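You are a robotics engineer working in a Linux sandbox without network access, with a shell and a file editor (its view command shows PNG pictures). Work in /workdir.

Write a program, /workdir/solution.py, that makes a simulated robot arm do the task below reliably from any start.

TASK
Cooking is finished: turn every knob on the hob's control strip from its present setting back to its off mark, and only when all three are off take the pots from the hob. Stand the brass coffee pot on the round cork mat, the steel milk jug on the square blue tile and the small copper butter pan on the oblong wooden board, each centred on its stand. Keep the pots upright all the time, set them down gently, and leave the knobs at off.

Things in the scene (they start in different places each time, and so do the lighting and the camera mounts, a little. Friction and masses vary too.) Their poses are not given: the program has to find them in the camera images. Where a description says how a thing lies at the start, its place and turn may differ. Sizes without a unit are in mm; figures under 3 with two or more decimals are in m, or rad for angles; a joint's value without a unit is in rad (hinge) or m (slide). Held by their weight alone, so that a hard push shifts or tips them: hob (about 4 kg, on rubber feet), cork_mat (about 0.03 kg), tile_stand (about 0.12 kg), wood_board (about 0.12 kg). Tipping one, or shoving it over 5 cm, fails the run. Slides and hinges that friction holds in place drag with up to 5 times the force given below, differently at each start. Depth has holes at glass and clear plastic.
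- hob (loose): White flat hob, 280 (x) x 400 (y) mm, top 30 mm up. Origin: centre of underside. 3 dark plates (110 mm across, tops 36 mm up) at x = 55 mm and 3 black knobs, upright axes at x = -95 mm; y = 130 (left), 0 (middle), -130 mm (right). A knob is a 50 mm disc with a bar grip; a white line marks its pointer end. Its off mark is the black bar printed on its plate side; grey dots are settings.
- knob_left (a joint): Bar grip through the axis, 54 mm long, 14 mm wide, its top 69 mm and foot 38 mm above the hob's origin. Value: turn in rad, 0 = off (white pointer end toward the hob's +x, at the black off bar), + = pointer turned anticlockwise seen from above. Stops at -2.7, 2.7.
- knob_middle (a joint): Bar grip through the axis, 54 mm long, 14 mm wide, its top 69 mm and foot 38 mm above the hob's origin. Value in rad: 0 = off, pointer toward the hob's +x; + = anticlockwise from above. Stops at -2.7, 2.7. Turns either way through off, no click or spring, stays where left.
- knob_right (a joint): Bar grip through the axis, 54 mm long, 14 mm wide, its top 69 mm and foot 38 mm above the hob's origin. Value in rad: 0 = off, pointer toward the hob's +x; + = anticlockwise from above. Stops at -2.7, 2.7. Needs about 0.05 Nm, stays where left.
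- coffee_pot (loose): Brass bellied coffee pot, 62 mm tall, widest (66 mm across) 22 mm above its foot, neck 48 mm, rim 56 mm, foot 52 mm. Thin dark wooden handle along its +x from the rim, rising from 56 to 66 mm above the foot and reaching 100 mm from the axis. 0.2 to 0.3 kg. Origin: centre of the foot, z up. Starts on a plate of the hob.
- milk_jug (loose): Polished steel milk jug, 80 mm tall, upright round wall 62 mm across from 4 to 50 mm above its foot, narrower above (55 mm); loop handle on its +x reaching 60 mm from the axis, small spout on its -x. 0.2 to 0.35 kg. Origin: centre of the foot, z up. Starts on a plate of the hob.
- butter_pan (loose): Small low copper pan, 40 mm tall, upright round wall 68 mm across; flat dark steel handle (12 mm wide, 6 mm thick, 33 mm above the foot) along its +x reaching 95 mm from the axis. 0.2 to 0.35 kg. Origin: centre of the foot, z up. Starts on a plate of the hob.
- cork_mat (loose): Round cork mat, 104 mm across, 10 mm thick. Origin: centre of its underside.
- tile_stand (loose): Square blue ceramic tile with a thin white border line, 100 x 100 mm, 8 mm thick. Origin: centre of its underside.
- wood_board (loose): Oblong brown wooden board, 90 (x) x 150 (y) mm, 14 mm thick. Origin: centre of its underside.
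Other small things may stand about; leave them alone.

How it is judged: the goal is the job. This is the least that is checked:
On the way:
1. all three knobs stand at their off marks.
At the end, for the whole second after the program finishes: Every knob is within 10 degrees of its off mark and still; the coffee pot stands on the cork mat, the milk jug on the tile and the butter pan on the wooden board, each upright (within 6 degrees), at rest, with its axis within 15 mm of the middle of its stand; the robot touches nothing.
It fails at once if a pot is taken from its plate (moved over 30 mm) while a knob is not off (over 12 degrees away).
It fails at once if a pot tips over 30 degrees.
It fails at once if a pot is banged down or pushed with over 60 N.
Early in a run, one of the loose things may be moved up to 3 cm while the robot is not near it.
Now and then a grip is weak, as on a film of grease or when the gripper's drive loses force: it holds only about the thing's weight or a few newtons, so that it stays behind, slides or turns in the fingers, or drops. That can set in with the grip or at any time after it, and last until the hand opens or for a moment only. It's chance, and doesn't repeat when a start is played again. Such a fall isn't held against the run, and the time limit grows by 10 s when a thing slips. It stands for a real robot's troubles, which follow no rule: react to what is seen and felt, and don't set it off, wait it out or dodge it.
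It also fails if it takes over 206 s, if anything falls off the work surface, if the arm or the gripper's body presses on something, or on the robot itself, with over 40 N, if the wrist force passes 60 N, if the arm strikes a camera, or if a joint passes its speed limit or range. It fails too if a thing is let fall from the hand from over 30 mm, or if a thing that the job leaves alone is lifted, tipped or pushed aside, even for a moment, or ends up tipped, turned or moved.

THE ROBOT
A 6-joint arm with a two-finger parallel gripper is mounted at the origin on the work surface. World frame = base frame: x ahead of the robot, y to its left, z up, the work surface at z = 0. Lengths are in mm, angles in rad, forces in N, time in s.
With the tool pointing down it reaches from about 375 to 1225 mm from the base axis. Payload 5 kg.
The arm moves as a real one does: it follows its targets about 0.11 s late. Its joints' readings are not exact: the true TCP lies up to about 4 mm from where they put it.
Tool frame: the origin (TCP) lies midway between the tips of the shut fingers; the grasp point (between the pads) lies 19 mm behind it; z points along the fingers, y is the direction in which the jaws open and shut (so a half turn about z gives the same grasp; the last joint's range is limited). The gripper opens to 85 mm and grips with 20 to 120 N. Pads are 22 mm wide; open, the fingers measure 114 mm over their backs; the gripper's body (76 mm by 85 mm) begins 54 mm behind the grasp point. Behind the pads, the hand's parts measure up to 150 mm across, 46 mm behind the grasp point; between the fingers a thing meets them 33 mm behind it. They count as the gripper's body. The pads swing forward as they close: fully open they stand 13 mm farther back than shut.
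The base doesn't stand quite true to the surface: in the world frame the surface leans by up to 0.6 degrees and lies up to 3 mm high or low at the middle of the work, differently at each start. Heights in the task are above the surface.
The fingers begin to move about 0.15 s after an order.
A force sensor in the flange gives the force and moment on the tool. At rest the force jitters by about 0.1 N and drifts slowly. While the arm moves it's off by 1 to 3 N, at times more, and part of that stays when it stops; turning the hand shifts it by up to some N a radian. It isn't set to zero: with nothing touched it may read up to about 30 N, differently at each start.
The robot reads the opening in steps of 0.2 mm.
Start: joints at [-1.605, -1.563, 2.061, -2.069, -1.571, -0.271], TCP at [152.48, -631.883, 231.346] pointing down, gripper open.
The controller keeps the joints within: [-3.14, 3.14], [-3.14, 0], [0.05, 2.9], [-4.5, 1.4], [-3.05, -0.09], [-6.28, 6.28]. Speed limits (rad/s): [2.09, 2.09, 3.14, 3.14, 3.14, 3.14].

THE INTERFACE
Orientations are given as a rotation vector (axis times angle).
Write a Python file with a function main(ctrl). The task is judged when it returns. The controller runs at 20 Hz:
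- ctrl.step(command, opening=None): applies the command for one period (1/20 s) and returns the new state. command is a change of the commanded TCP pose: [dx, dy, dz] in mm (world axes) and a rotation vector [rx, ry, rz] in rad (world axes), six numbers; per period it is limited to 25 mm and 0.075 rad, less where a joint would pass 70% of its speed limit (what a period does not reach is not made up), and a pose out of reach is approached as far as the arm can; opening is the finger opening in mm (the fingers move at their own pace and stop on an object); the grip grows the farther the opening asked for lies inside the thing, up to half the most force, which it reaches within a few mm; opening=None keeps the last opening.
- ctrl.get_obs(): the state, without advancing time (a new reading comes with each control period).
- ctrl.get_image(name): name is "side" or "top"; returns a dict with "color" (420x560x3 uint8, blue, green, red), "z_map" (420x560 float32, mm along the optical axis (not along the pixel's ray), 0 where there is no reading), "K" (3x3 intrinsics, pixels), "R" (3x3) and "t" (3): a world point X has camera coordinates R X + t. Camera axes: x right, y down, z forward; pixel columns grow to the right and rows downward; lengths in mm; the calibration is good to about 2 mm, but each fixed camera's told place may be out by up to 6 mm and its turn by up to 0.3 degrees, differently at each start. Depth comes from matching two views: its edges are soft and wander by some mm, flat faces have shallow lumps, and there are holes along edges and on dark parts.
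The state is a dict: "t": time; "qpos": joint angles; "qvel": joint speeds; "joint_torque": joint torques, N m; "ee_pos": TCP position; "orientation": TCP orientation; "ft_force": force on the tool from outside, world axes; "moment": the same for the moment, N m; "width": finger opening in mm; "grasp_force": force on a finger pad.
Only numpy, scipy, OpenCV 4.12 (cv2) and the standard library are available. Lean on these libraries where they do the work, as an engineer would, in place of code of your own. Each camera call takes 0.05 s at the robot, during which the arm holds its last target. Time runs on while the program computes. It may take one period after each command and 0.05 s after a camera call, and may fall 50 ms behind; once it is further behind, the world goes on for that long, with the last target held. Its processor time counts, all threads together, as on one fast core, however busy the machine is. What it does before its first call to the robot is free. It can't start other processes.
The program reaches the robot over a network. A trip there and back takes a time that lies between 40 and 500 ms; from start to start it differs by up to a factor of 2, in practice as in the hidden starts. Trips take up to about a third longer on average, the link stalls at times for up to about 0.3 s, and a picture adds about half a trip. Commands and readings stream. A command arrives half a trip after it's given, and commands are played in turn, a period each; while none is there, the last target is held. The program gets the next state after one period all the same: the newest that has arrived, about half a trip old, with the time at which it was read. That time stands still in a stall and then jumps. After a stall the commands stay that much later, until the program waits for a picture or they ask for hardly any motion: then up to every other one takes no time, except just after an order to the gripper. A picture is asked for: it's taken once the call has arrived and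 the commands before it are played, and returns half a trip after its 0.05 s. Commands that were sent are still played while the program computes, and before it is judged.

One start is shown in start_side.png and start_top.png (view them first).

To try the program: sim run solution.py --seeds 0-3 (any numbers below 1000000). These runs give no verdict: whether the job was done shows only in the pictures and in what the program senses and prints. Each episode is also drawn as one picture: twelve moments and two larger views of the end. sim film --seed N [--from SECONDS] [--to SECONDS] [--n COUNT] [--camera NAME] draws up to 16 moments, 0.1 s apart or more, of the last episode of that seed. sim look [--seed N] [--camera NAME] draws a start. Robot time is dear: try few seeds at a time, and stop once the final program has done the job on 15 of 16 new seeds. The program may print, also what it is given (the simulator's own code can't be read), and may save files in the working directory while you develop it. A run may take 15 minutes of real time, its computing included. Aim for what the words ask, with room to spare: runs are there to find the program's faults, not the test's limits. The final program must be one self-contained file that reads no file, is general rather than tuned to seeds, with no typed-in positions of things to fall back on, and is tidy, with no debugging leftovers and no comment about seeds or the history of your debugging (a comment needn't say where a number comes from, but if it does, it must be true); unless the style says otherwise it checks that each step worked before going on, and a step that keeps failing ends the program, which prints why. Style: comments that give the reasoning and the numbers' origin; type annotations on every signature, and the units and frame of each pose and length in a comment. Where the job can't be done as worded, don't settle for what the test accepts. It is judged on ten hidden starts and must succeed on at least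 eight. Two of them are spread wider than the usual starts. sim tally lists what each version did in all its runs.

View /workdir/start_side.png

View /workdir/start_top.png

```bash
cd /workdir; ls -la; sim --help; nproc; python3 -c "import matplotlib; print(1)"; python3 --version
```

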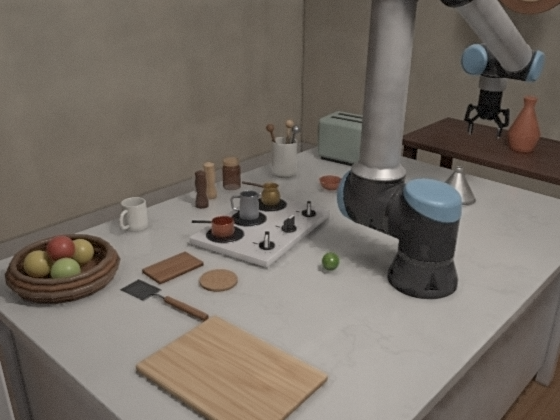

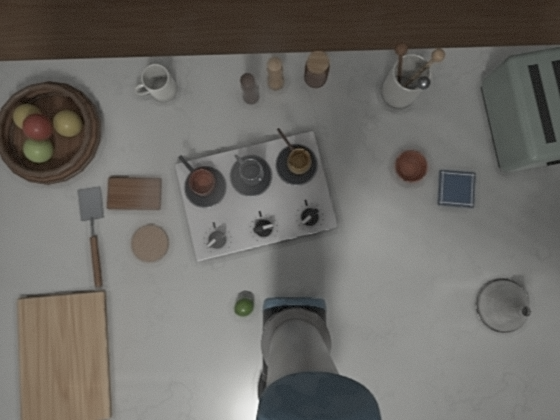

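```text
total 608
drwxr-xr-x  3 agent agent   4096 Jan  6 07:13 .
drwxr-xr-x 23 root  root    4096 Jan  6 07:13 ..
drwxr-xr-x  2 agent agent   4096 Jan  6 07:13 pics
-rw-r--r--  1 agent agent 311459 Jan  1  1970 start_side.png
-rw-r--r--  1 agent agent 292932 Jan  1  1970 start_top.png
usage: sim [-h] {run,look,film,tally} ...

positional arguments:
  {run,look,film,tally}

options:
  -h, --help            show this help message and exit
4
Python 3.13.15
Traceback (most recent call last):
  File "<string>", line 1, in <module>
    import matplotlib; print(1)
    ^^^^^^^^^^^^^^^^^
ModuleNotFoundError: No module named 'matplotlib'
```

```bash
cd /workdir; for c in run look film tally; do sim $c --help; done; ls pics; sim look --seed 1; sim look --seed 2 --camera top
```

```text
usage: sim run [-h] [--seeds SEEDS] [--film] program

positional arguments:
  program

options:
  -h, --help     show this help message and exit
  --seeds SEEDS
  --film
usage: sim look [-h] [--seed SEED] [--camera CAMERA]

options:
  -h, --help       show this help message and exit
  --seed SEED
  --camera CAMERA
usage: sim film [-h] [--seed SEED] [--from START] [--to STOP] [--n N]
                [--camera CAMERA]

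options:
  -h, --help       show this help message and exit
  --seed SEED
  --from START
  --to STOP
  --n N
  --camera CAMERA
usage: sim tally [-h] [program]

positional arguments:
  program

options:
  -h, --help  show this help message and exit
picture: /workdir/pics/look_1.png
picture: /workdir/pics/look_2.png
```

```bash
cd /workdir; mkdir -p data; cat > grab.py <<'E'
import numpy as np, pickle, time
def main(ctrl):
    s=ctrl.get_obs(); print(s)
    d={'top':[], 'side':[], 's':s}
    for i in range(4):
        for n in ('top','side'):
            d[n].append(ctrl.get_image(n))
    print(ctrl.get_obs()['t'])
    pickle.dump(d,open('/workdir/data/g_%d.pkl'%time.time_ns(),'wb'))
E
time sim run grab.py --seeds 0-11; ls -la data
```

View /workdir/pics/look_1.png

```text
seed 0: ran (3.54 s)
  peaks (forces smoothed over 0.04 s; joint_speed as a share of its limit): {'wrist_N': 0.03, 'joint_speed': 0.0}
  printed:
    {'t': 0.0, 'qpos': array([-1.60500208, -1.56330088,  2.06120367, -2.06879948, -1.57079935,
           -0.27100517]), 'qvel': array([ 0.00170188, -0.00115963, -0.00403088, -0.00158287, -0.0038681 ,
           -0.00027725]), 'joint_torque': array([-1.44437042e-01, -4.17049341e+01, -4.15012059e+01, -4.14318687e+00,
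            1.91331539e-03,  9.02639770e-03]), 'ee_pos': array([ 152.47857897, -631.88067359,  231.34435727]), 'orientation': array([ 2.46822796e+00, -1.94343392e+00,  8.94102488e-05]), 'ft_force': array([  6.55478923,  12.33183172, -20.63881891]), 'moment': array([ 0.42640933, -0.02323346,  0.12215009]), 'grasp_force': 0.0, 'width': 85.47}
    2.15
seed 1: ran (4.4 s)
  peaks (forces smoothed over 0.04 s; joint_speed as a share of its limit): {'wrist_N': 0.03, 'joint_speed': 0.0}
  printed:
    {'t': 0.0, 'qpos': array([-1.60499956, -1.56329866,  2.06120024, -2.06880172, -1.57079866,
           -0.27099889]), 'qvel': array([-0.00064822,  0.00068564, -0.00299963, -0.00027304,  0.0039522 ,
            0.00345349]), 'joint_torque': array([ 4.10688198e-01, -4.22092090e+01, -4.13458530e+01, -4.12662989e+00,
            4.30497964e-02,  2.12276425e-02]), 'ee_pos': array([ 152.48027898, -631.88298316,  231.34536521]), 'orientation': array([ 2.46822245e+00, -1.94343709e+00,  9.34813304e-05]), 'ft_force': array([  1.76279407, -11.94628676,  -5.32712473]), 'moment': array([ 0.03264979, -0.00971799,  0.04144217]), 'grasp_force': 0.0, 'width': 85.47}
    3.0
seed 2: ran (3.97 s)
  peaks (forces smoothed over 0.04 s; joint_speed as a share of its limit): {'wrist_N': 0.02, 'joint_speed': 0.0}
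  printed:
    {'t': 0.0, 'qpos': array([-1.60499625, -1.56329856,  2.06120174, -2.06879952, -1.57080138,
           -0.2709967 ]), 'qvel': array([-0.00121819, -0.00173823,  0.00264257,  0.00113964,  0.00228377,
           -0.00290057]), 'joint_torque': array([-2.71411279e-01, -4.16479400e+01, -4.15335712e+01, -4.14665275e+00,
           -1.07832011e-04, -1.65154364e-02]), 'ee_pos': array([ 152.48163414, -631.88097538,  231.34410362]), 'orientation': array([ 2.46822469e+00, -1.94343660e+00,  8.65029454e-05]), 'ft_force': array([ -0.49246701,  -4.39607182, -17.76223846]), 'moment': array([ 0.0738028 , -0.27290731,  0.06632992]), 'grasp_force': 0.0, 'width': 85.47}
    2.5833
seed 3: ran (3.23 s)
  peaks (forces smoothed over 0.04 s; joint_speed as a share of its limit): {'wrist_N': 0.03, 'joint_speed': 0.0}
  printed:
    {'t': 0.0, 'qpos': array([-1.60499882, -1.56329902,  2.06119948, -2.06879979, -1.57079544,
           -0.27100017]), 'qvel': array([-1.66270633e-03,  1.95379048e-03, -1.81123843e-05,  2.51039630e-03,
           -1.56960674e-03, -1.78121040e-03]), 'joint_torque': array([-5.12849289e-01, -4.19633646e+01, -4.14524600e+01, -4.11326419e+00,
           -6.35536426e-03, -3.21073658e-03]), 'ee_pos': array([ 152.48168499, -631.88275549,  231.34583367]), 'orientation': array([ 2.46822642e+00, -1.94343616e+00,  9.68089774e-05]), 'ft_force': array([5.8784561 , 0.11359919, 0.81702562]), 'moment': array([-0.00978148, -0.07477667,  0.05180283]), 'grasp_force': 0.0, 'width': 85.47}
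    1.8667
seed 4: ran (3.22 s)
  peaks (forces smoothed over 0.04 s; joint_speed as a share of its limit): {'wrist_N': 0.04, 'joint_speed': 0.0}
  printed:
    {'t': 0.0, 'qpos': array([-1.60499906, -1.56329859,  2.06120115, -2.06879796, -1.57079828,
           -0.27100016]), 'qvel': array([ 6.50391476e-05,  1.23756261e-03, -1.06229907e-03, -1.16794807e-03,
           -1.29531451e-03,  5.63734000e-04]), 'joint_torque': array([ 3.35324484e-01, -4.23312157e+01, -4.13384962e+01, -4.11913803e+00,
           -5.29646925e-03, -1.23464620e-02]), 'ee_pos': array([ 152.48075678, -631.88131578,  231.34430723]), 'orientation': array([ 2.46822735e+00, -1.94343740e+00,  8.95585517e-05]), 'ft_force': array([-14.78578913,  -1.36149474,  -4.40071965]), 'moment': array([-0.07401807,  0.41010821,  0.13105674]), 'grasp_force': 0.0, 'width': 85.47}
    1.8583
seed 5: ran (4.26 s)
  peaks (forces smoothed over 0.04 s; joint_speed as a share of its limit): {'wrist_N': 0.03, 'joint_speed': 0.0}
  printed:
    {'t': 0.0, 'qpos': array([-1.60499845, -1.56330115,  2.06120051, -2.06880346, -1.57079781,
           -0.27100349]), 'qvel': array([ 0.00107807,  0.00401572, -0.00185021, -0.0034573 ,  0.00129716,
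           -0.00015961]), 'joint_torque': array([-2.41857981e-01, -4.15875062e+01, -4.15971976e+01, -4.13071530e+00,
           -2.23998999e-02,  1.06774449e-02]), 'ee_pos': array([ 152.48121551, -631.88305479,  231.34697101]), 'orientation': array([ 2.46822588e+00, -1.94342837e+00,  9.82404688e-05]), 'ft_force': array([  2.71107514, -14.46436671,  -2.86830799]), 'moment': array([-0.9810345 , -0.09115814, -0.47373257]), 'grasp_force': 0.0, 'width': 85.47}
    2.8583
seed 6: ran (3.28 s)
  peaks (forces smoothed over 0.04 s; joint_speed as a share of its limit): {'wrist_N': 0.04, 'joint_speed': 0.0}
  printed:
    {'t': 0.0, 'qpos': array([-1.60500218, -1.56330152,  2.06120032, -2.06880067, -1.5708023 ,
           -0.2709974 ]), 'qvel': array([-0.00198444,  0.00340122,  0.00110563, -0.00275907,  0.00060785,
            0.00056729]), 'joint_torque': array([ 2.69895798e-01, -4.20763979e+01, -4.14123707e+01, -4.10531868e+00,
            3.95045468e-02,  1.01679785e-02]), 'ee_pos': array([ 152.47758356, -631.88285491,  231.34697826]), 'orientation': array([ 2.46821566e+00, -1.94343997e+00,  9.04730802e-05]), 'ft_force': array([-6.32717054, 16.49516022,  1.81418042]), 'moment': array([ 0.51486706,  0.2411176 , -0.43754858]), 'grasp_force': 0.0, 'width': 85.47}
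    1.9167
seed 7: ran (4.5 s)
  peaks (forces smoothed over 0.04 s; joint_speed as a share of its limit): {'wrist_N': 0.03, 'joint_speed': 0.0}
  printed:
    {'t': 0.0, 'qpos': array([-1.60500129, -1.56329849,  2.06119994, -2.0688044 , -1.57079824,
           -0.27100251]), 'qvel': array([-1.43988400e-03,  2.27706407e-04,  3.88329501e-05,  3.33678137e-04,
            3.24655161e-03, -2.39184836e-03]), 'joint_torque': array([-4.39821786e-01, -4.15474529e+01, -4.15816272e+01, -4.09740993e+00,
           -2.34643441e-02, -3.15062553e-02]), 'ee_pos': array([ 152.4792746 , -631.88420769,  231.34576598]), 'orientation': array([ 2.46822270e+00, -1.94343351e+00,  9.66266098e-05]), 'ft_force': array([  3.48337445, -11.56893976,   1.2493489 ]), 'moment': array([-0.2698688 , -0.09542468, -0.10407704]), 'grasp_force': 0.0, 'width': 85.47}
    3.075
seed 8: ran (3.57 s)
  peaks (forces smoothed over 0.04 s; joint_speed as a share of its limit): {'wrist_N': 0.03, 'joint_speed': 0.0}
  printed:
    {'t': 0.0, 'qpos': array([-1.60499939, -1.56330015,  2.06119615, -2.06879816, -1.57079659,
           -0.27099647]), 'qvel': array([-1.54428248e-03,  1.38750661e-03,  7.24971646e-05,  2.06823302e-04,
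            8.51416382e-05,  7.67168058e-04]), 'joint_torque': array([ 1.95626327e-01, -4.22780118e+01, -4.13945493e+01, -4.07917853e+00,
           -1.30927533e-02, -7.89535238e-03]), 'ee_pos': array([ 152.48094239, -631.8841777 ,  231.34841876]), 'orientation': array([ 2.46821993e+00, -1.94343961e+00,  9.79889824e-05]), 'ft_force': array([-0.31758304,  0.42681145, 10.52143035]), 'moment': array([ 0.16584099, -0.06641981,  0.00899989]), 'grasp_force': 0.0, 'width': 85.47}
    2.175
seed 9: ran (3.59 s)
  peaks (forces smoothed over 0.04 s; joint_speed as a share of its limit): {'wrist_N': 0.03, 'joint_speed': 0.0}
  printed:
    {'t': 0.0, 'qpos': array([-1.60499649, -1.56330209,  2.06120431, -2.06879528, -1.57080194,
           -0.27099845]), 'qvel': array([-0.0025815 , -0.0009946 , -0.00144672, -0.00035342,  0.00014612,
           -0.00191429]), 'joint_torque': array([ 4.15592604e-01, -4.24548613e+01, -4.12904083e+01, -4.13581484e+00,
           -5.63296337e-03,  2.96871483e-02]), 'ee_pos': array([ 152.48141158, -631.87816229,  231.3442136 ]), 'orientation': array([ 2.46822795e+00, -1.94343618e+00,  8.27542461e-05]), 'ft_force': array([-6.3989249 , -4.26513996, -8.9802946 ]), 'moment': array([-0.12145673,  0.03441502,  0.06712369]), 'grasp_force': 0.0, 'width': 85.47}
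    2.2083
seed 10: ran (3.72 s)
  peaks (forces smoothed over 0.04 s; joint_speed as a share of its limit): {'wrist_N': 0.03, 'joint_speed': 0.0}
  printed:
    {'t': 0.0, 'qpos': array([-1.6049997 , -1.56329618,  2.06120044, -2.06879806, -1.5707976 ,
           -0.27100228]), 'qvel': array([ 0.00129312,  0.00130128,  0.0022202 , -0.00139031,  0.00145323,
           -0.00013708]), 'joint_torque': array([ 1.81995234e-01, -4.19298351e+01, -4.14785074e+01, -4.11024399e+00,
            4.63463123e-02,  9.39137550e-04]), 'ee_pos': array([ 152.48053438, -631.88197038,  231.34324979]), 'orientation': array([ 2.46823011e+00, -1.94343662e+00,  8.89340828e-05]), 'ft_force': array([ 4.27312495, 21.47999028, 12.5170894 ]), 'moment': array([-0.22701073,  0.48792293, -0.75356331]), 'grasp_force': 0.0, 'width': 85.47}
    2.3417
seed 11: ran (3.66 s)
  peaks (forces smoothed over 0.04 s; joint_speed as a share of its limit): {'wrist_N': 0.03, 'joint_speed': 0.0}
  printed:
    {'t': 0.0, 'qpos': array([-1.6049966 , -1.56329952,  2.06119701, -2.06880583, -1.57079758,
           -0.27099673]), 'qvel': array([ 0.00161078, -0.00080153, -0.00262231, -0.00385899,  0.00061481,
           -0.00113336]), 'joint_torque': array([-5.62315402e-02, -4.24313968e+01, -4.13406171e+01, -4.07673014e+00,
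            3.74494486e-03, -4.81061400e-02]), 'ee_pos': array([ 152.48235951, -631.88551064,  231.34840617]), 'orientation': array([ 2.46821853e+00, -1.94343240e+00,  1.02466890e-04]), 'ft_force': array([-9.69248984,  6.26321528, -7.50624601]), 'moment': array([ 0.04948123, -0.0010739 , -0.06110992]), 'grasp_force': 0.0, 'width': 85.47}
    2.2333
12 run
total 154424
drwxr-xr-x 2 agent agent     4096 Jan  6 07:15 .
drwxr-xr-x 4 agent agent     4096 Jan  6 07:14 ..
-rw-r--r-- 1 agent agent 13174972 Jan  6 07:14 g_1799219697451905591.pkl
-rw-r--r-- 1 agent agent 13174972 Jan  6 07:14 g_1799219699547896107.pkl
-rw-r--r-- 1 agent agent 13174972 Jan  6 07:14 g_1799219699632178376.pkl
-rw-r--r-- 1 agent agent 13174972 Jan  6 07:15 g_1799219700653676953.pkl
-rw-r--r-- 1 agent agent 13174972 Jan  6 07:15 g_1799219719493087724.pkl
-rw-r--r-- 1 agent agent 13174972 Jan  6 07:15 g_1799219721470627643.pkl
-rw-r--r-- 1 agent agent 13174972 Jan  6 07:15 g_1799219723597068945.pkl
-rw-r--r-- 1 agent agent 13174972 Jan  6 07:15 g_1799219725633125887.pkl
-rw-r--r-- 1 agent agent 13174972 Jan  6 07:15 g_1799219739471404879.pkl
-rw-r--r-- 1 agent agent 13174972 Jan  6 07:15 g_1799219741473901062.pkl
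-rw-r--r-- 1 agent agent 13174972 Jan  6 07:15 g_1799219744500970293.pkl
-rw-r--r-- 1 agent agent 13174972 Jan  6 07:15 g_1799219745755571226.pkl

real	1m11.394s
user	0m0.038s
sys	0m0.011s
```

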